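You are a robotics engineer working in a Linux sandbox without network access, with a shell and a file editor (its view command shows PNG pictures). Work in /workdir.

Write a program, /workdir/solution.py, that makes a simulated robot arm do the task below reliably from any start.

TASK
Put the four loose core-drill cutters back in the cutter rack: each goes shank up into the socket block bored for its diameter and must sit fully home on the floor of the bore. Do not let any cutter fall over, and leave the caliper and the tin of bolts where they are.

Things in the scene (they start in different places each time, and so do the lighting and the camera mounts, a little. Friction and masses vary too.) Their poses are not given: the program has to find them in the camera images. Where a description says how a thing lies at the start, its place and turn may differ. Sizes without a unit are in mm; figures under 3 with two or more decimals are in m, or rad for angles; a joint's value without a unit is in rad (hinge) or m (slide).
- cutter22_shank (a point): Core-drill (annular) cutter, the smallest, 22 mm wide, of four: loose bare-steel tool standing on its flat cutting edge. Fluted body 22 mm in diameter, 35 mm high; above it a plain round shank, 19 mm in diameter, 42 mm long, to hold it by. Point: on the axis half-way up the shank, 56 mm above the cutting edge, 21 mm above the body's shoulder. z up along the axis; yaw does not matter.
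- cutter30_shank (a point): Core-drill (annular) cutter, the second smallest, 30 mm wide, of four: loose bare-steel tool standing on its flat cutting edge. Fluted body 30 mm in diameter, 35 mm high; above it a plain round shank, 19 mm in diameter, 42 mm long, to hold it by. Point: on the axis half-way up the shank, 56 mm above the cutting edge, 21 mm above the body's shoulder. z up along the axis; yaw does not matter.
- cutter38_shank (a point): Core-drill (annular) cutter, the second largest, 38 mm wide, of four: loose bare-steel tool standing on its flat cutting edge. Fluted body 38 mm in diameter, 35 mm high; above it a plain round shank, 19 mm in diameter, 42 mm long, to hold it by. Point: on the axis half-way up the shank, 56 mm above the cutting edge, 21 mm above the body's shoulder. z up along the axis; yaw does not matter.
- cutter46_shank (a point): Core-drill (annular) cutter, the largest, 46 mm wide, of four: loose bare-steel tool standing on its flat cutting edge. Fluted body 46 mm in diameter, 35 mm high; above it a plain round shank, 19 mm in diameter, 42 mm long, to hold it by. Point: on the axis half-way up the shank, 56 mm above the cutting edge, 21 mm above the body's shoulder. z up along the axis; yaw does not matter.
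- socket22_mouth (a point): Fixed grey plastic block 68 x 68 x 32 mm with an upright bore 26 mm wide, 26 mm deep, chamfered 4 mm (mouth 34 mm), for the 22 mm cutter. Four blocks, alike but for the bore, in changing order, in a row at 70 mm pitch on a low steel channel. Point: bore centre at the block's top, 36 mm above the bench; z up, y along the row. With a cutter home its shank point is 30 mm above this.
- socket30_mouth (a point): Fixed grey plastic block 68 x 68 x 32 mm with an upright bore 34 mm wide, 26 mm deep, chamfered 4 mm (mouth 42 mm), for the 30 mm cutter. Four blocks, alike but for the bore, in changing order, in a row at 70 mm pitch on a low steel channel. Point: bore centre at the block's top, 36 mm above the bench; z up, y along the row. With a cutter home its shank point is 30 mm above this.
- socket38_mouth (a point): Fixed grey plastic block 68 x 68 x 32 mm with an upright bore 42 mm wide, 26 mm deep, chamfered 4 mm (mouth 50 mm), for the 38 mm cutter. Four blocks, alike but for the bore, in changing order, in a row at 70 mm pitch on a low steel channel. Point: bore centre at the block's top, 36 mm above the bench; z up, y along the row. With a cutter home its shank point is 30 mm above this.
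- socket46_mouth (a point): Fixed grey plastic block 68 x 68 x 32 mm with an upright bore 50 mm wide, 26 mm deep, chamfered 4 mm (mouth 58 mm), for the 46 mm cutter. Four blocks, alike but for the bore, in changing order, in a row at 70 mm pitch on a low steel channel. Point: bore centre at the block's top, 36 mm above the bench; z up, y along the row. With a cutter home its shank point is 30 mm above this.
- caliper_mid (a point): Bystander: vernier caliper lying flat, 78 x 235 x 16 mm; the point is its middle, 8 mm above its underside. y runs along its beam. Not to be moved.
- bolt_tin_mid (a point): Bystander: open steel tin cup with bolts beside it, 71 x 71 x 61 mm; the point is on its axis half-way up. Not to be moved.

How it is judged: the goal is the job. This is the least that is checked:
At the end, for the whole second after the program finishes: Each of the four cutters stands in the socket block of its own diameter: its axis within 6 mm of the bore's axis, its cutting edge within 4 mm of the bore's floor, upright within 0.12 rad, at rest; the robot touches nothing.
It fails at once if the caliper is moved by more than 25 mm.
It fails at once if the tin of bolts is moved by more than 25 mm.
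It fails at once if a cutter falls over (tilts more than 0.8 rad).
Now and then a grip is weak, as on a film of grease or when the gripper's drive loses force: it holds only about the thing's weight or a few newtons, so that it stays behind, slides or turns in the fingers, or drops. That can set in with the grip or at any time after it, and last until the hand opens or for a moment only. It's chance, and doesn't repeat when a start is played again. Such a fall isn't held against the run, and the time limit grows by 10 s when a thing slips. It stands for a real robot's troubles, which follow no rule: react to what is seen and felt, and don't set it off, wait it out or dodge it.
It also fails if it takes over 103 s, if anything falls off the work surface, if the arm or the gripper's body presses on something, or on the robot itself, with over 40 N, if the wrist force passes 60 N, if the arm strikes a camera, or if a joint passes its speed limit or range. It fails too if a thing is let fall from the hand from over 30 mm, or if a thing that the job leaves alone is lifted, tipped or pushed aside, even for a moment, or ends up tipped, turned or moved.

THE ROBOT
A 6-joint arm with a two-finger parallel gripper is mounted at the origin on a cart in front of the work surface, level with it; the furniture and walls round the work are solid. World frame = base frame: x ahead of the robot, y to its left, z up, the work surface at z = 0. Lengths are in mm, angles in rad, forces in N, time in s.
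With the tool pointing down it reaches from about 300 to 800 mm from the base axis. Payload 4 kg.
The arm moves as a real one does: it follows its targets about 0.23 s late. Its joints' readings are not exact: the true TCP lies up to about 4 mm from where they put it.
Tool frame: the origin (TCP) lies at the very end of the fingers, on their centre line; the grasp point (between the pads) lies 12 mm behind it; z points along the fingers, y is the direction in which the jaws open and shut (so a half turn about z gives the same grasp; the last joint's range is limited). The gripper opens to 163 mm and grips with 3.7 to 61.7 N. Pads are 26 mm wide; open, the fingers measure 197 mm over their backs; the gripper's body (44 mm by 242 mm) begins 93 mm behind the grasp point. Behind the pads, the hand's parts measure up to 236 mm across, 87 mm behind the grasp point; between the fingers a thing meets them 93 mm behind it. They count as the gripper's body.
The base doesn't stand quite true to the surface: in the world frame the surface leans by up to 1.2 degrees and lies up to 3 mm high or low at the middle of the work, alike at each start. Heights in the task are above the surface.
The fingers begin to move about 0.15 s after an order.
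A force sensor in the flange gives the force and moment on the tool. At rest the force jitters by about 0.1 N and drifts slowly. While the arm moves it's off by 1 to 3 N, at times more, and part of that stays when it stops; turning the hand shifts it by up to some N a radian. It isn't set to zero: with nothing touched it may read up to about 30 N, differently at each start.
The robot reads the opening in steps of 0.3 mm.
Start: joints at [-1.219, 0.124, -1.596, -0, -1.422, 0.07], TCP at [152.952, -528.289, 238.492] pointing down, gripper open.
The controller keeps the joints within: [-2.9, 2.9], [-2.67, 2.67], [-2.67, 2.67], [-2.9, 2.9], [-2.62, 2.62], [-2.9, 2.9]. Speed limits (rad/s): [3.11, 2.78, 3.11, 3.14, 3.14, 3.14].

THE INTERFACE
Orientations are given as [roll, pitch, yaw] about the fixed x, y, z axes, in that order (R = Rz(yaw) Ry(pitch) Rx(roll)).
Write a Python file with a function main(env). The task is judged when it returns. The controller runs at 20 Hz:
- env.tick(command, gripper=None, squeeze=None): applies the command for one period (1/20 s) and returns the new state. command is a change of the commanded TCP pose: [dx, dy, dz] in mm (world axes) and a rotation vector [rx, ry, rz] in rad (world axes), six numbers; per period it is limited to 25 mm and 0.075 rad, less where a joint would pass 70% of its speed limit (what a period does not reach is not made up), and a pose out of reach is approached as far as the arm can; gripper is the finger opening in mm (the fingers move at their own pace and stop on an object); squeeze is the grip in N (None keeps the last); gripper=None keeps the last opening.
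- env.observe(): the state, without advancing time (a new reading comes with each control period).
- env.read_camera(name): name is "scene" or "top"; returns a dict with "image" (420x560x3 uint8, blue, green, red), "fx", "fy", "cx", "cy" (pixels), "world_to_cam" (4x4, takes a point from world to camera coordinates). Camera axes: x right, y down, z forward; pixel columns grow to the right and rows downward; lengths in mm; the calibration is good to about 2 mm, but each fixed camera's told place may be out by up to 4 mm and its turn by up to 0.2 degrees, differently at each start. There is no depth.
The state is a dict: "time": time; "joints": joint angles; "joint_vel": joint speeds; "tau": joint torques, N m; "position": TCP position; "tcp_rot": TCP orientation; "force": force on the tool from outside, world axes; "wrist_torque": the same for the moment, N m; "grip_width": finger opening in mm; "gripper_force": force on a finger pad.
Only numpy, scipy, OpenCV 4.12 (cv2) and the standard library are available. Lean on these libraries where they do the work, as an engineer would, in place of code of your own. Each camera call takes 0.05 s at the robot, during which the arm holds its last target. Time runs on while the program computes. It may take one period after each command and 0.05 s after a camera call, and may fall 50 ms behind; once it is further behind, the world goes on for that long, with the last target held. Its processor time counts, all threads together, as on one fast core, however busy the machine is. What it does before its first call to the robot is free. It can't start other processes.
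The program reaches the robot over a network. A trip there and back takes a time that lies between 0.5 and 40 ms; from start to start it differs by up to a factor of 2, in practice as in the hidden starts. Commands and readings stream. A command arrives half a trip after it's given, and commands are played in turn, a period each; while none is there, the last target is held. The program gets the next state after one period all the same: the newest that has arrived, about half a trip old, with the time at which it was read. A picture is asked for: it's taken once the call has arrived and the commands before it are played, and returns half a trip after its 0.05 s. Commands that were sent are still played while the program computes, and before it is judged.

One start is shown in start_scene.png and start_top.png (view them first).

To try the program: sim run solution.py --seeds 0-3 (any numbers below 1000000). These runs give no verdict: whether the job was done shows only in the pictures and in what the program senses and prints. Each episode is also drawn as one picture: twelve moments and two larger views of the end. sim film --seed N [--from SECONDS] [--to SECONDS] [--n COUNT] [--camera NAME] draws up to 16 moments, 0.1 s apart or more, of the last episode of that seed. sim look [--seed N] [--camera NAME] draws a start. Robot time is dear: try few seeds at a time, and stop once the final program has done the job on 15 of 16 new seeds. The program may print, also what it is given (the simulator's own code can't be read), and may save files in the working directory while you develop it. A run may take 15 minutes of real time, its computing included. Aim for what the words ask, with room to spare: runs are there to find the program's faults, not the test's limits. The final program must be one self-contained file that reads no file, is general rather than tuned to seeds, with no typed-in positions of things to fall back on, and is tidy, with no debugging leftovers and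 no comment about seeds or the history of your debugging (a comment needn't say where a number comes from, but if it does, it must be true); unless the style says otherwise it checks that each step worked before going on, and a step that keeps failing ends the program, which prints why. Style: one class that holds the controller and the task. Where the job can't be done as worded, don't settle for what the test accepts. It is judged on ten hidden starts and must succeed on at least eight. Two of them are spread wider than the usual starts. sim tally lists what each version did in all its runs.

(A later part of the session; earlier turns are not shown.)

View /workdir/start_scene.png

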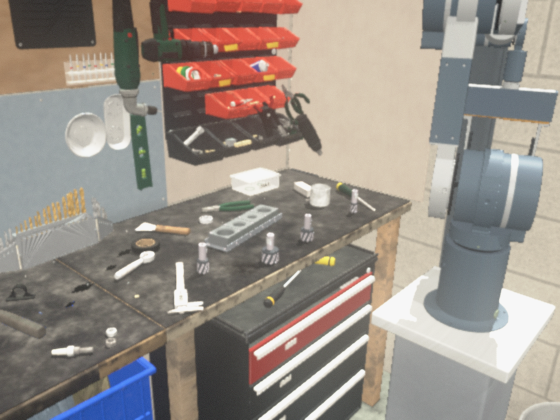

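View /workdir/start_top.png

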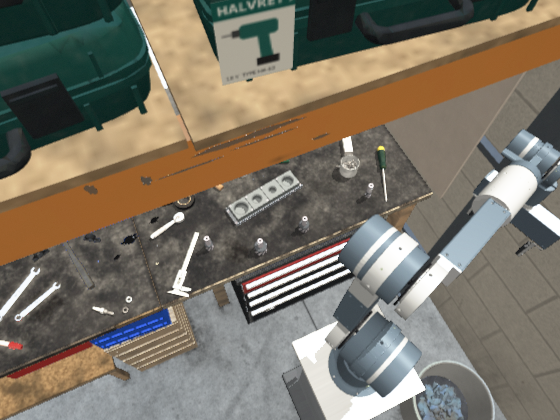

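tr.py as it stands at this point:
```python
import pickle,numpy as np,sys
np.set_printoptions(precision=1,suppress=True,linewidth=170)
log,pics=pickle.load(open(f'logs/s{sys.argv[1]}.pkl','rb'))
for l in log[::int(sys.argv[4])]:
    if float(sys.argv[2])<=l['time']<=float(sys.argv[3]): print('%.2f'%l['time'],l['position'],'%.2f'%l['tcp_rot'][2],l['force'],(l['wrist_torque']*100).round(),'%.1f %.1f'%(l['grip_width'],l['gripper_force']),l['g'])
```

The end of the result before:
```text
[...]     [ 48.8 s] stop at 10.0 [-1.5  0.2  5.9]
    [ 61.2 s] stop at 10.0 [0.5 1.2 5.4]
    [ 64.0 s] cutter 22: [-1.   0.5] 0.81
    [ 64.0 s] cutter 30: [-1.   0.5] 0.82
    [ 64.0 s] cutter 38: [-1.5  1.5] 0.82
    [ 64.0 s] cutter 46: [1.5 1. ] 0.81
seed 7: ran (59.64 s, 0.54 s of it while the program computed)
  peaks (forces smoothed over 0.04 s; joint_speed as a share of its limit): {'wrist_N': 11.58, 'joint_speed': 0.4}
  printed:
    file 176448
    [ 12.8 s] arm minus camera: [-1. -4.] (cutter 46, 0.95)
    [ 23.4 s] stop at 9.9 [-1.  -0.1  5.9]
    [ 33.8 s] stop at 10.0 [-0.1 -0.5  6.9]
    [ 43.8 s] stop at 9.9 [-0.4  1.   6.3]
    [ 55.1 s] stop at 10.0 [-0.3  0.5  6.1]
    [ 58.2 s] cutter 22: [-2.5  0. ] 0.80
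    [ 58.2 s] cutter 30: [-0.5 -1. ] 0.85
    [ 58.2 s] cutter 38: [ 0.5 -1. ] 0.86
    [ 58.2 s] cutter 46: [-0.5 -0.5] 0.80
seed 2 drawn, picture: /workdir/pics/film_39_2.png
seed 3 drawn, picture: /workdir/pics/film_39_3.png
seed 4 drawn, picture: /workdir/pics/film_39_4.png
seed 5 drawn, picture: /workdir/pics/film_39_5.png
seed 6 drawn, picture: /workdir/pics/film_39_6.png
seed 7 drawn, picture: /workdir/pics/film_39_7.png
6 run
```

View /workdir/pics/film_39_4.png

```bash
cd /workdir; python3 tr.py 4 5 10.5 2; python3 tr.py 4 20.8 23.5 2;  python3 tr.py 4 34.8 36.8 3; python3 tr.py 4 42.6 44.3 1; cat > pv.py <<'E'
import pickle,numpy as np,sys,cv2
log,pics=pickle.load(open(f'logs/s{sys.argv[1]}.pkl','rb'))
R=[]
for (t,n,a,_),(_,_,b,_) in list(zip(pics[::2],pics[1::2]))[-4:]:
    A=cv2.resize(b['image'][175:295,170:390],None,fx=4,fy=4,interpolation=cv2.INTER_CUBIC)
    B=cv2.resize(a['image'][150:270,180:400],None,fx=4,fy=4,interpolation=cv2.INTER_CUBIC)
    o=np.hstack([A,B]);cv2.putText(o,'%.1f'%t,(5,25),0,.8,(0,255,0),2);R.append(o)
cv2.imwrite('z.png',np.vstack(R))
E
python3 pv.py 4
```

View /workdir/z.png

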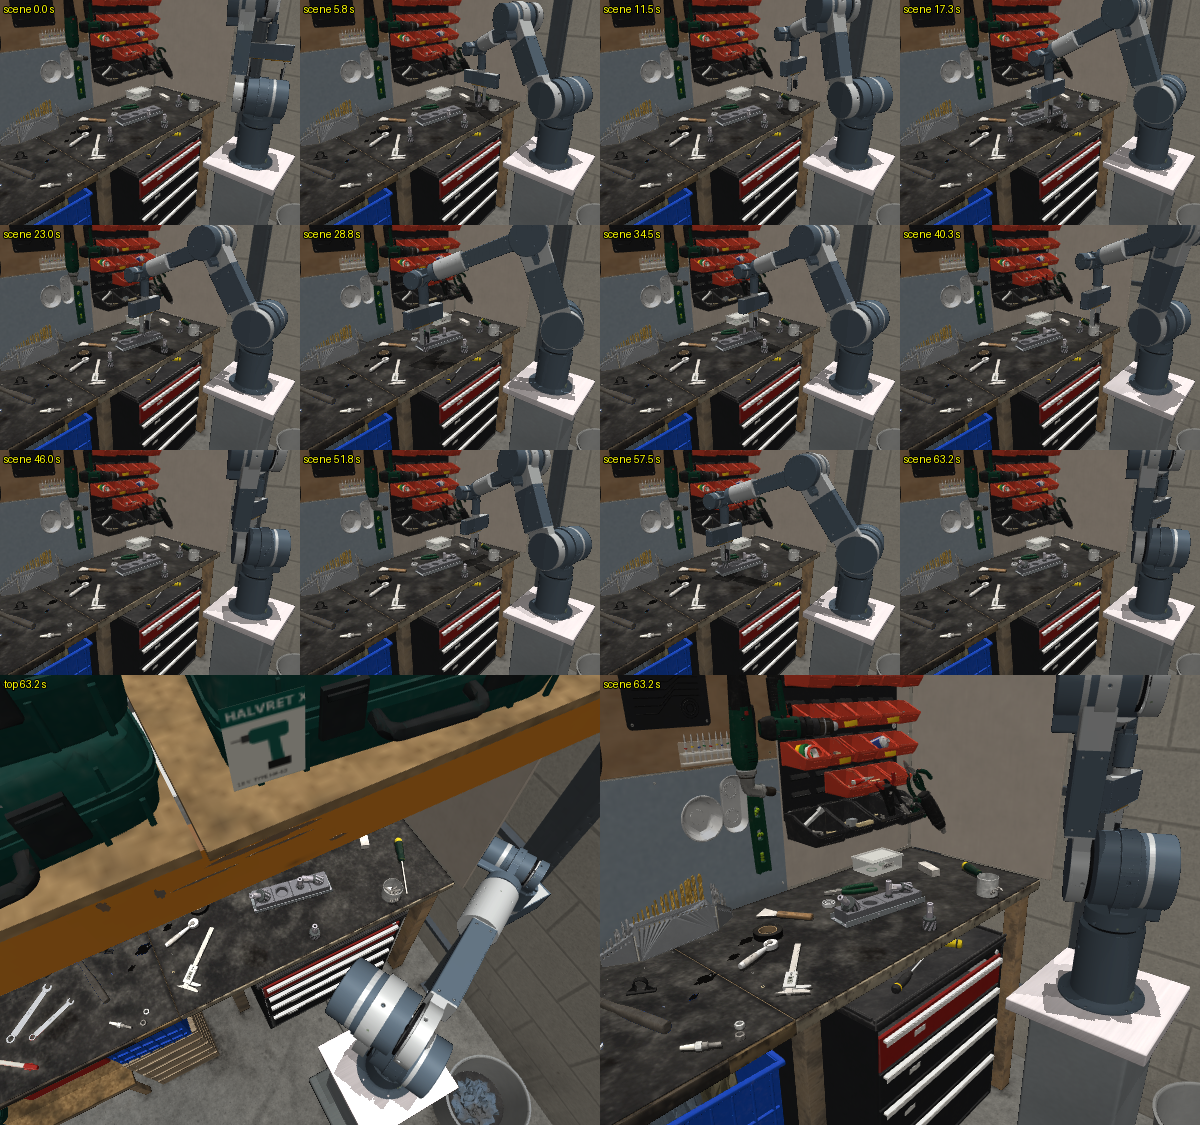

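```text
5.00 [ 599.5 -322.1   58.6] -1.57 [-7.6  1.3 -2.1] [-1. 20.  7.] 52.1 0.0 None
5.10 [ 599.5 -321.9   52.6] -1.57 [-7.4  1.8 -2.5] [ 1. 21.  7.] 52.1 0.0 None
5.20 [ 599.3 -321.8   47. ] -1.57 [-7.4  0.4 -2.3] [-1. 21.  6.] 52.1 0.0 None
5.30 [ 599.1 -321.7   42.9] -1.57 [-7.6  0.8 -1.7] [-0. 22.  8.] 52.1 0.0 None
5.40 [ 599.2 -321.7   41.2] -1.57 [-7.9  1.1 -2.1] [ 0. 21.  6.] 52.1 0.0 None
5.50 [ 599.5 -321.8   40.7] -1.57 [-7.5  0.8 -1.7] [-0. 21.  7.] 52.1 0.0 47.123999999999995
5.60 [ 599.6 -321.9   40.5] -1.57 [-7.6  1.3 -1.8] [ 1. 20.  7.] 50.9 0.0 42.123999999999995
5.70 [ 599.6 -321.9   40.2] -1.57 [-7.6  0.8 -1.7] [-0. 21.  7.] 46.5 0.0 37.123999999999995
5.80 [ 599.6 -321.9   40. ] -1.57 [-6.7  0.9 -1.6] [2. 3. 8.] 41.8 0.4 32.123999999999995
5.90 [ 599.7 -321.9   39.9] -1.57 [-7.   0.7 -1. ] [0. 3. 6.] 36.7 0.4 27.123999999999995
6.00 [ 599.7 -321.9   39.9] -1.57 [-7.2  0.7 -1.4] [-1.  3.  6.] 31.7 0.5 22.123999999999995
6.10 [ 599.6 -321.9   39.8] -1.57 [-7.1  1.  -1.5] [-1.  2.  7.] 26.7 0.5 17.123999999999995
6.20 [ 599.6 -321.9   39.7] -1.57 [-6.8  0.9 -1.3] [-0.  3.  7.] 21.7 0.5 12.123999999999995
6.30 [ 599.6 -321.9   39.7] -1.57 [-7.9  0.4 -0.4] [-7. 26.  7.] 18.8 10.0 7.123999999999995
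6.40 [ 599.6 -321.9   39.7] -1.57 [-7.7  0.   0.3] [-9. 19.  7.] 18.8 10.0 2.1239999999999952
6.50 [ 599.6 -321.9   39.7] -1.57 [-7.7  0.3 -0. ] [-8. 19.  8.] 18.8 10.0 52
6.60 [ 599.6 -321.9   39.7] -1.57 [-7.6  0.3  0.2] [-8. 20.  8.] 18.8 10.0 52
6.70 [ 599.5 -321.8   39.6] -1.57 [-7.5  0.2 -2.2] [-2. 21.  7.] 27.9 0.0 52
6.80 [ 599.3 -321.7   39.4] -1.57 [-7.4  0.6 -1.8] [-2. 21.  7.] 45.8 0.0 52
6.90 [ 599.3 -321.7   39.4] -1.57 [-7.1  0.5 -1.9] [-2. 20.  6.] 51.2 0.0 None
7.00 [ 599.3 -321.7   39.4] -1.57 [-7.3  0.2 -2. ] [-3. 19.  7.] 51.8 0.0 None
7.10 [ 599.3 -321.7   39.4] -1.56 [-7.6  0.1 -1.7] [-0. 20.  7.] 52.1 0.0 None
7.20 [ 599.3 -321.7   39.4] -1.53 [-7.4  0.1 -2.1] [-1. 19.  5.] 52.1 0.0 None
7.30 [ 599.3 -321.7   39.4] -1.48 [-6.   0.  -1.4] [-1. 19.  6.] 52.1 0.0 None
7.40 [ 599.3 -321.7   39.4] -1.39 [-7.6 -0.3 -2. ] [-3. 21.  7.] 52.1 0.0 None
7.50 [ 599.3 -321.7   39.4] -1.29 [-8.1 -0.8 -1.6] [-4. 21.  6.] 52.1 0.0 None
7.60 [ 599.3 -321.7   39.4] -1.17 [-6.5 -0.5 -1.1] [-5. 17.  6.] 52.1 0.0 None
7.70 [ 599.3 -321.7   39.4] -1.05 [-5.3 -1.  -1.6] [-6. 17.  3.] 52.1 0.0 None
7.80 [ 599.3 -321.7   39.4] -0.93 [-4.6 -2.2 -2.7] [-8. 13.  5.] 52.1 0.0 None
7.90 [ 599.3 -321.7   39.4] -0.80 [-4.7 -0.8 -1.8] [-7. 14.  4.] 52.1 0.0 None
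8.00 [ 599.3 -321.7   39.4] -0.68 [-5.2 -0.4 -2.1] [-6. 11.  3.] 52.1 0.0 None
8.10 [ 599.3 -321.7   39.4] -0.55 [-4.8 -3.7 -3. ] [-9. 11.  2.] 52.1 0.0 None
8.20 [ 599.3 -321.7   39.4] -0.43 [-3.2 -3.4 -2.5] [-6.  7.  2.] 52.1 0.0 None
8.30 [ 599.3 -321.7   39.4] -0.31 [-3.1 -1.5 -1.1] [-8.  9.  3.] 52.1 0.0 None
8.40 [ 599.3 -321.7   39.4] -0.20 [-3.6 -2.2 -2.6] [-6.  3.  2.] 52.1 0.0 None
8.50 [ 599.3 -321.7   39.4] -0.11 [-3.7 -2.5 -2.4] [-7.  4.  2.] 52.1 0.0 None
8.60 [ 599.3 -321.7   39.4] -0.06 [-2.4 -3.2 -2.8] [-8.  4.  2.] 52.1 0.0 None
8.70 [ 599.3 -321.7   39.4] -0.03 [-1.6 -2.7 -2.2] [-8.  3.  1.] 52.1 0.0 None
8.80 [ 599.3 -321.7   39.4] -0.01 [-1.6 -2.6 -1.9] [-8.  3.  2.] 52.1 0.0 47.123999999999995
8.90 [ 599.3 -321.7   39.4] -0.01 [-1.6 -2.7 -1.8] [-8.  3.  3.] 50.9 0.0 42.123999999999995
9.00 [ 599.3 -321.7   39.4] -0.00 [-1.6 -3.1 -2.2] [-8.  4.  1.] 46.5 0.0 37.123999999999995
9.10 [ 599.3 -321.7   39.4] -0.00 [-1.6 -3.  -1.6] [-9.  2.  1.] 41.8 0.0 32.123999999999995
9.20 [ 599.4 -321.5   39.4] -0.00 [-1.9 -2.5 -1.4] [-8.  3.  2.] 36.7 0.0 27.123999999999995
9.30 [ 599.4 -321.5   39.4] -0.00 [-1.8 -2.8 -1.7] [-8.  3.  2.] 31.7 0.0 22.123999999999995
9.40 [ 599.4 -321.5   39.4] 0.00 [-1.9 -3.5 -1.6] [-23.   3.   1.] 26.7 0.4 17.123999999999995
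9.50 [ 599.4 -321.5   39.4] 0.00 [-1.7 -3.2 -1.3] [-21.   1.   1.] 21.7 0.4 12.123999999999995
9.60 [ 599.4 -321.5   39.4] 0.00 [-1.9 -2.6 -0.9] [-5.  3.  2.] 18.8 10.0 7.123999999999995
9.70 [ 599.4 -321.5   39.4] 0.00 [-1.8 -2.6 -0.8] [-7.  4.  2.] 18.8 10.0 2.1239999999999952
9.80 [ 599.4 -321.5   39.4] 0.00 [-1.8 -2.6 -0.9] [-8.  3.  1.] 18.8 10.0 52
9.90 [ 599.4 -321.5   39.4] 0.00 [-1.9 -2.8 -1.1] [-7.  3.  2.] 18.8 10.0 52
10.00 [ 599.4 -321.5   39.4] 0.00 [-1.8 -3.1 -1.6] [-10.   1.   3.] 27.9 0.0 52
10.10 [ 599.4 -321.5   39.4] 0.00 [-1.5 -2.8 -1.7] [-9.  3.  2.] 45.8 0.0 52
10.20 [ 599.4 -321.5   39.4] 0.00 [-1.7 -2.7 -1.8] [-9.  2.  2.] 51.2 0.0 None
10.30 [ 599.4 -321.5   39.4] 0.00 [-1.7 -2.8 -1.7] [-9.  2.  1.] 51.8 0.0 None
10.40 [ 599.1 -321.4   39.4] 0.00 [-1.8 -2.5 -2. ] [-11.   2.   1.] 52.1 0.0 None
10.50 [ 597.4 -320.5   41.4] 0.00 [-2.5 -2.9 -3.1] [-7.  3.  1.] 52.1 0.0 None
20.82 [674.  -56.9  82.5] 0.01 [-1.9 -2.9 -3. ] [-7.  4.  1.] 18.5 19.7 None
20.93 [674.  -56.9  81. ] 0.01 [-2.3 -2.6 -3.7] [-6.  2. -0.] 18.5 19.7 None
21.02 [673.9 -56.9  79.4] 0.01 [-3.1 -2.  -3.6] [-6.  4.  1.] 18.5 19.7 None
21.12 [674.4 -56.9  78.4] 0.01 [-2.6 -0.7  8.6] [21.  5.  0.] 18.5 19.7 None
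21.23 [674.5 -56.9  78.1] 0.01 [-2.3 -1.6  2.8] [10. 11.  0.] 18.8 5.0 None
21.32 [674.5 -56.9  78.1] 0.01 [-2.5 -2.   2.9] [10. 10. -1.] 18.8 5.0 None
21.43 [674.5 -56.9  78.1] 0.01 [-2.6 -1.6  2.7] [ 9. 10.  0.] 18.8 5.0 None
21.52 [674.5 -56.9  78.1] 0.01 [-2.5 -1.7  2.7] [ 9. 10. -0.] 18.8 5.0 None
21.62 [674.4 -56.9  78.1] 0.01 [-2.3 -1.4  3. ] [9. 6. 1.] 18.8 5.0 None
21.73 [674.4 -56.9  78.1] 0.01 [-2.3 -1.5  3.1] [8. 4. 0.] 18.8 5.0 None
21.82 [674.2 -56.9  78. ] 0.01 [-1.7  0.2  8.4] [50. -7. -1.] 18.8 5.0 None
21.93 [674.4 -56.9  77.6] 0.01 [-2.2  0.5  9.9] [56. -2. -1.] 18.8 5.0 None
22.02 [674.5 -56.9  76.5] 0.01 [-1.   1.7  9.5] [63. -6. -1.] 18.8 5.0 None
22.12 [674.4 -56.9  74.9] 0.01 [-1.1 -0.6  8.8] [31. -5. -1.] 18.8 5.0 None
22.23 [674.3 -56.9  73.5] 0.01 [-0.6 -0.1  8.8] [30. -3.  1.] 18.8 5.0 None
22.32 [674.3 -56.9  72.1] 0.01 [-1.1 -0.   8.7] [34. -2.  0.] 18.8 5.0 None
22.43 [674.3 -56.9  70.7] 0.01 [-1.1  0.   8.8] [38. -1.  1.] 18.8 5.0 None
22.52 [674.4 -56.9  69.5] 0.01 [-1.8  1.1 17.1] [61. 10. -1.] 18.8 9.4 None
22.62 [674.9 -56.9  69.3] 0.01 [-2.8  2.1 21.9] [89. 35. -2.] 18.8 12.3 None
22.73 [675.  -56.9  69.2] 0.01 [-2.8  2.3 21.8] [92. 37. -1.] 18.8 12.5 36
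22.82 [674.8 -56.9  69. ] 0.01 [-2.3  1.5 12.8] [80.  7. -0.] 19.8 7.4 36
22.93 [674.2 -56.9  68.4] 0.01 [-1.3 -2.9 -3.1] [-5.  0.  1.] 32.7 0.1 36
23.02 [673.5 -56.9  68.3] 0.01 [-1.2 -2.3 -1.8] [-6.  1.  1.] 35.5 0.0 None
23.12 [673.1 -56.9  68.3] 0.01 [-1.6 -2.1 -2.1] [-6.  1.  0.] 35.8 0.0 None
23.23 [671.3 -56.8  69. ] 0.01 [-1.3 -2.1 -2. ] [-8.  1.  2.] 36.1 0.0 None
23.32 [670.  -56.8  75.6] 0.01 [-2.2 -2.  -4.3] [-8.  4.  2.] 36.1 0.0 None
23.43 [672.3 -56.8  89.6] 0.01 [-1.  -2.1 -1.9] [-8.  4.  2.] 36.1 0.0 None
34.83 [ 663.3 -126.    71.3] 0.01 [-2.3  0.6  7.8] [41.  7.  1.] 18.8 5.0 None
34.98 [ 663.5 -126.    69.7] 0.01 [-2.7 -0.5 18.9] [32. 39.  0.] 18.8 10.3 None
35.12 [ 663.6 -126.1   69.6] 0.01 [-3.7  0.9 22.3] [51. 66. -2.] 18.8 11.6 36
35.27 [ 663.5 -126.1   69.5] 0.01 [-3.9  0.1 16.9] [44. 64. -1.] 19.5 9.0 36
35.42 [ 663.3 -126.1   69.5] 0.01 [-2.4 -0.1 16.9] [37. 33. -0.] 19.8 8.9 36
35.58 [ 663.2 -126.1   69.5] 0.01 [-2.1  0.2 16.5] [36. 24.  0.] 20.1 8.9 36
35.73 [ 663.1 -126.    69.5] 0.01 [-1.8 -0.1 16.4] [35. 19.  1.] 20.1 8.8 36
35.88 [ 663.1 -126.    69.5] 0.01 [-1.8 -0.3 16.4] [35. 17. -0.] 20.1 8.8 36
36.02 [ 663.1 -126.    69.5] 0.01 [-1.9 -0.1 16.6] [35. 17.  0.] 20.1 8.8 36
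36.17 [ 663.1 -126.    69.5] 0.01 [-1.8 -0.2 16.8] [35. 16.  0.] 20.1 8.8 36
36.33 [ 663.1 -126.    69.5] 0.01 [-1.9 -0.  16.5] [35. 16. -1.] 20.1 8.8 36
36.48 [ 663.1 -126.    69.5] 0.01 [-1.8  0.  16.6] [34. 16. -1.] 20.1 8.8 36
36.62 [ 663.1 -126.    69.5] 0.01 [-1.7 -0.  16.5] [38. 17. -0.] 20.1 8.8 None
36.77 [ 661.4 -125.8   70.1] 0.01 [-1.2 -2.4 -2.9] [-3. -0. -0.] 33.6 0.1 None
42.61 [491.6 -13.9  45.9] 0.01 [-1.9 -3.3 -1.9] [-8.  3.  3.] 36.1 0.0 None
42.66 [491.8 -13.9  45.6] 0.01 [-1.8 -3.1 -1.8] [-9.  2.  2.] 36.1 0.0 33.61
42.71 [492.  -13.9  45.4] 0.01 [-1.5 -2.8 -1.7] [-8.  2.  2.] 36.1 0.0 31.11
42.76 [492.1 -13.9  45.3] 0.01 [-1.2 -2.7 -1.9] [-7.  0.  2.] 36.1 0.0 28.61
42.81 [492.2 -13.9  45.2] 0.01 [-1.1 -2.6 -1.8] [-7.  2.  2.] 34.9 0.0 26.11
42.86 [492.2 -13.9  45. ] 0.01 [-1.  -2.6 -1.9] [-8.  1.  0.] 33.0 0.0 23.61
42.91 [492.1 -13.9  44.9] 0.01 [-1.3 -2.4 -1.8] [-8.  1.  2.] 30.5 0.0 21.11
42.96 [492.1 -13.9  44.8] 0.01 [-1.5 -2.7 -1.9] [-7.  1.  3.] 28.3 0.0 18.61
43.01 [492.  -13.9  44.7] 0.01 [-1.2 -2.9 -2.2] [-7.  1.  1.] 25.7 0.0 16.11
43.06 [492.  -13.8  44.6] 0.01 [-1.3 -1.7 -1.6] [10.  1.  0.] 23.2 0.4 13.61
43.11 [492.  -13.8  44.5] 0.01 [-1.  -2.5 -2. ] [-3. -1.  1.] 20.7 0.1 11.11
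43.16 [492.  -13.8  44.5] 0.01 [-1.3 -3.9  0.1] [-27.  -2.   3.] 18.5 20.1 8.61
43.21 [492.  -13.8  44.5] 0.01 [-1.3 -3.4 -0.3] [-26.   5.   1.] 18.5 20.0 6.109999999999999
43.26 [492.  -13.8  44.5] 0.01 [-1.5 -3.4 -0. ] [-28.   3.   1.] 18.5 20.0 3.6099999999999994
43.31 [492.  -13.8  44.5] 0.01 [-1.3 -3.4 -0.7] [-23.   3.   1.] 18.5 20.0 1.1099999999999994
43.36 [492.  -13.8  44.5] 0.01 [-1.2 -3.  -2.1] [-18.  -4.   2.] 18.8 7.4 0
43.41 [492.  -13.8  44.5] 0.01 [-1.2 -3.1 -1.7] [-18.  -3.   1.] 18.8 6.5 None
43.46 [492.  -13.8  44.5] 0.01 [-1.3 -2.9 -1.5] [-16.  -1.   1.] 18.8 6.4 None
43.51 [492.  -13.8  44.5] 0.01 [-1.3 -3.  -2. ] [-17.  -3.   1.] 18.8 6.4 None
43.56 [492.  -13.8  44.5] 0.01 [-0.5 -3.  -2.7] [-17. -10.   1.] 18.8 6.4 None
43.61 [491.  -13.8  45. ] 0.01 [-0.8 -2.7 -3. ] [-10. -10.   1.] 18.8 6.4 None
43.66 [489.  -13.9  46.9] 0.01 [-2.2 -2.1 -4. ] [-11.  -2.  -1.] 18.8 6.4 None
43.71 [487.6 -13.9  50.9] 0.01 [-1.4 -2.6 -4.8] [-16.   4.   2.] 18.8 6.4 None
43.76 [487.9 -13.8  57.1] 0.01 [-0.3 -3.5 -5.4] [-21.   6.   2.] 18.8 6.4 None
43.81 [489.5 -13.7  64.7] 0.01 [-0.4 -2.5 -3.7] [-17.   4.   2.] 18.8 6.4 None
43.86 [491.4 -13.6  72.2] 0.01 [-1.2 -3.8 -4.8] [-17.   4.   2.] 18.5 6.3 None
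43.91 [493.  -13.5  78.4] 0.01 [-0.4 -3.3 -3.8] [-8. -1.  1.] 15.1 0.0 None
43.96 [493.9 -13.5  82.8] 0.01 [-0.5 -2.4 -2. ] [-6. -0.  2.] 5.3 0.0 None
44.01 [494.1 -13.5  85.4] 0.01 [-0.9 -2.  -1.9] [-4.  0.  0.] 1.9 0.0 None
44.06 [494.  -13.5  86.6] 0.01 [-1.2 -1.8 -2.7] [-5.  1.  1.] 0.6 0.0 None
44.11 [493.9 -13.5  87.5] 0.01 [-1.1 -2.1 -2.8] [-7.  1.  2.] 0.3 0.0 None
44.16 [493.7 -13.5  88.5] 0.01 [-0.9 -2.4 -2.5] [-6.  1.  1.] 0.3 0.0 None
44.21 [493.4 -13.5  89.9] 0.01 [-2.1 -2.9 -3.6] [-6.  2.  2.] 0.3 0.0 None
44.26 [493.2 -13.4  92.6] 0.01 [-2.5 -3.  -4.7] [-7.  3.  1.] 0.3 0.0 None
```

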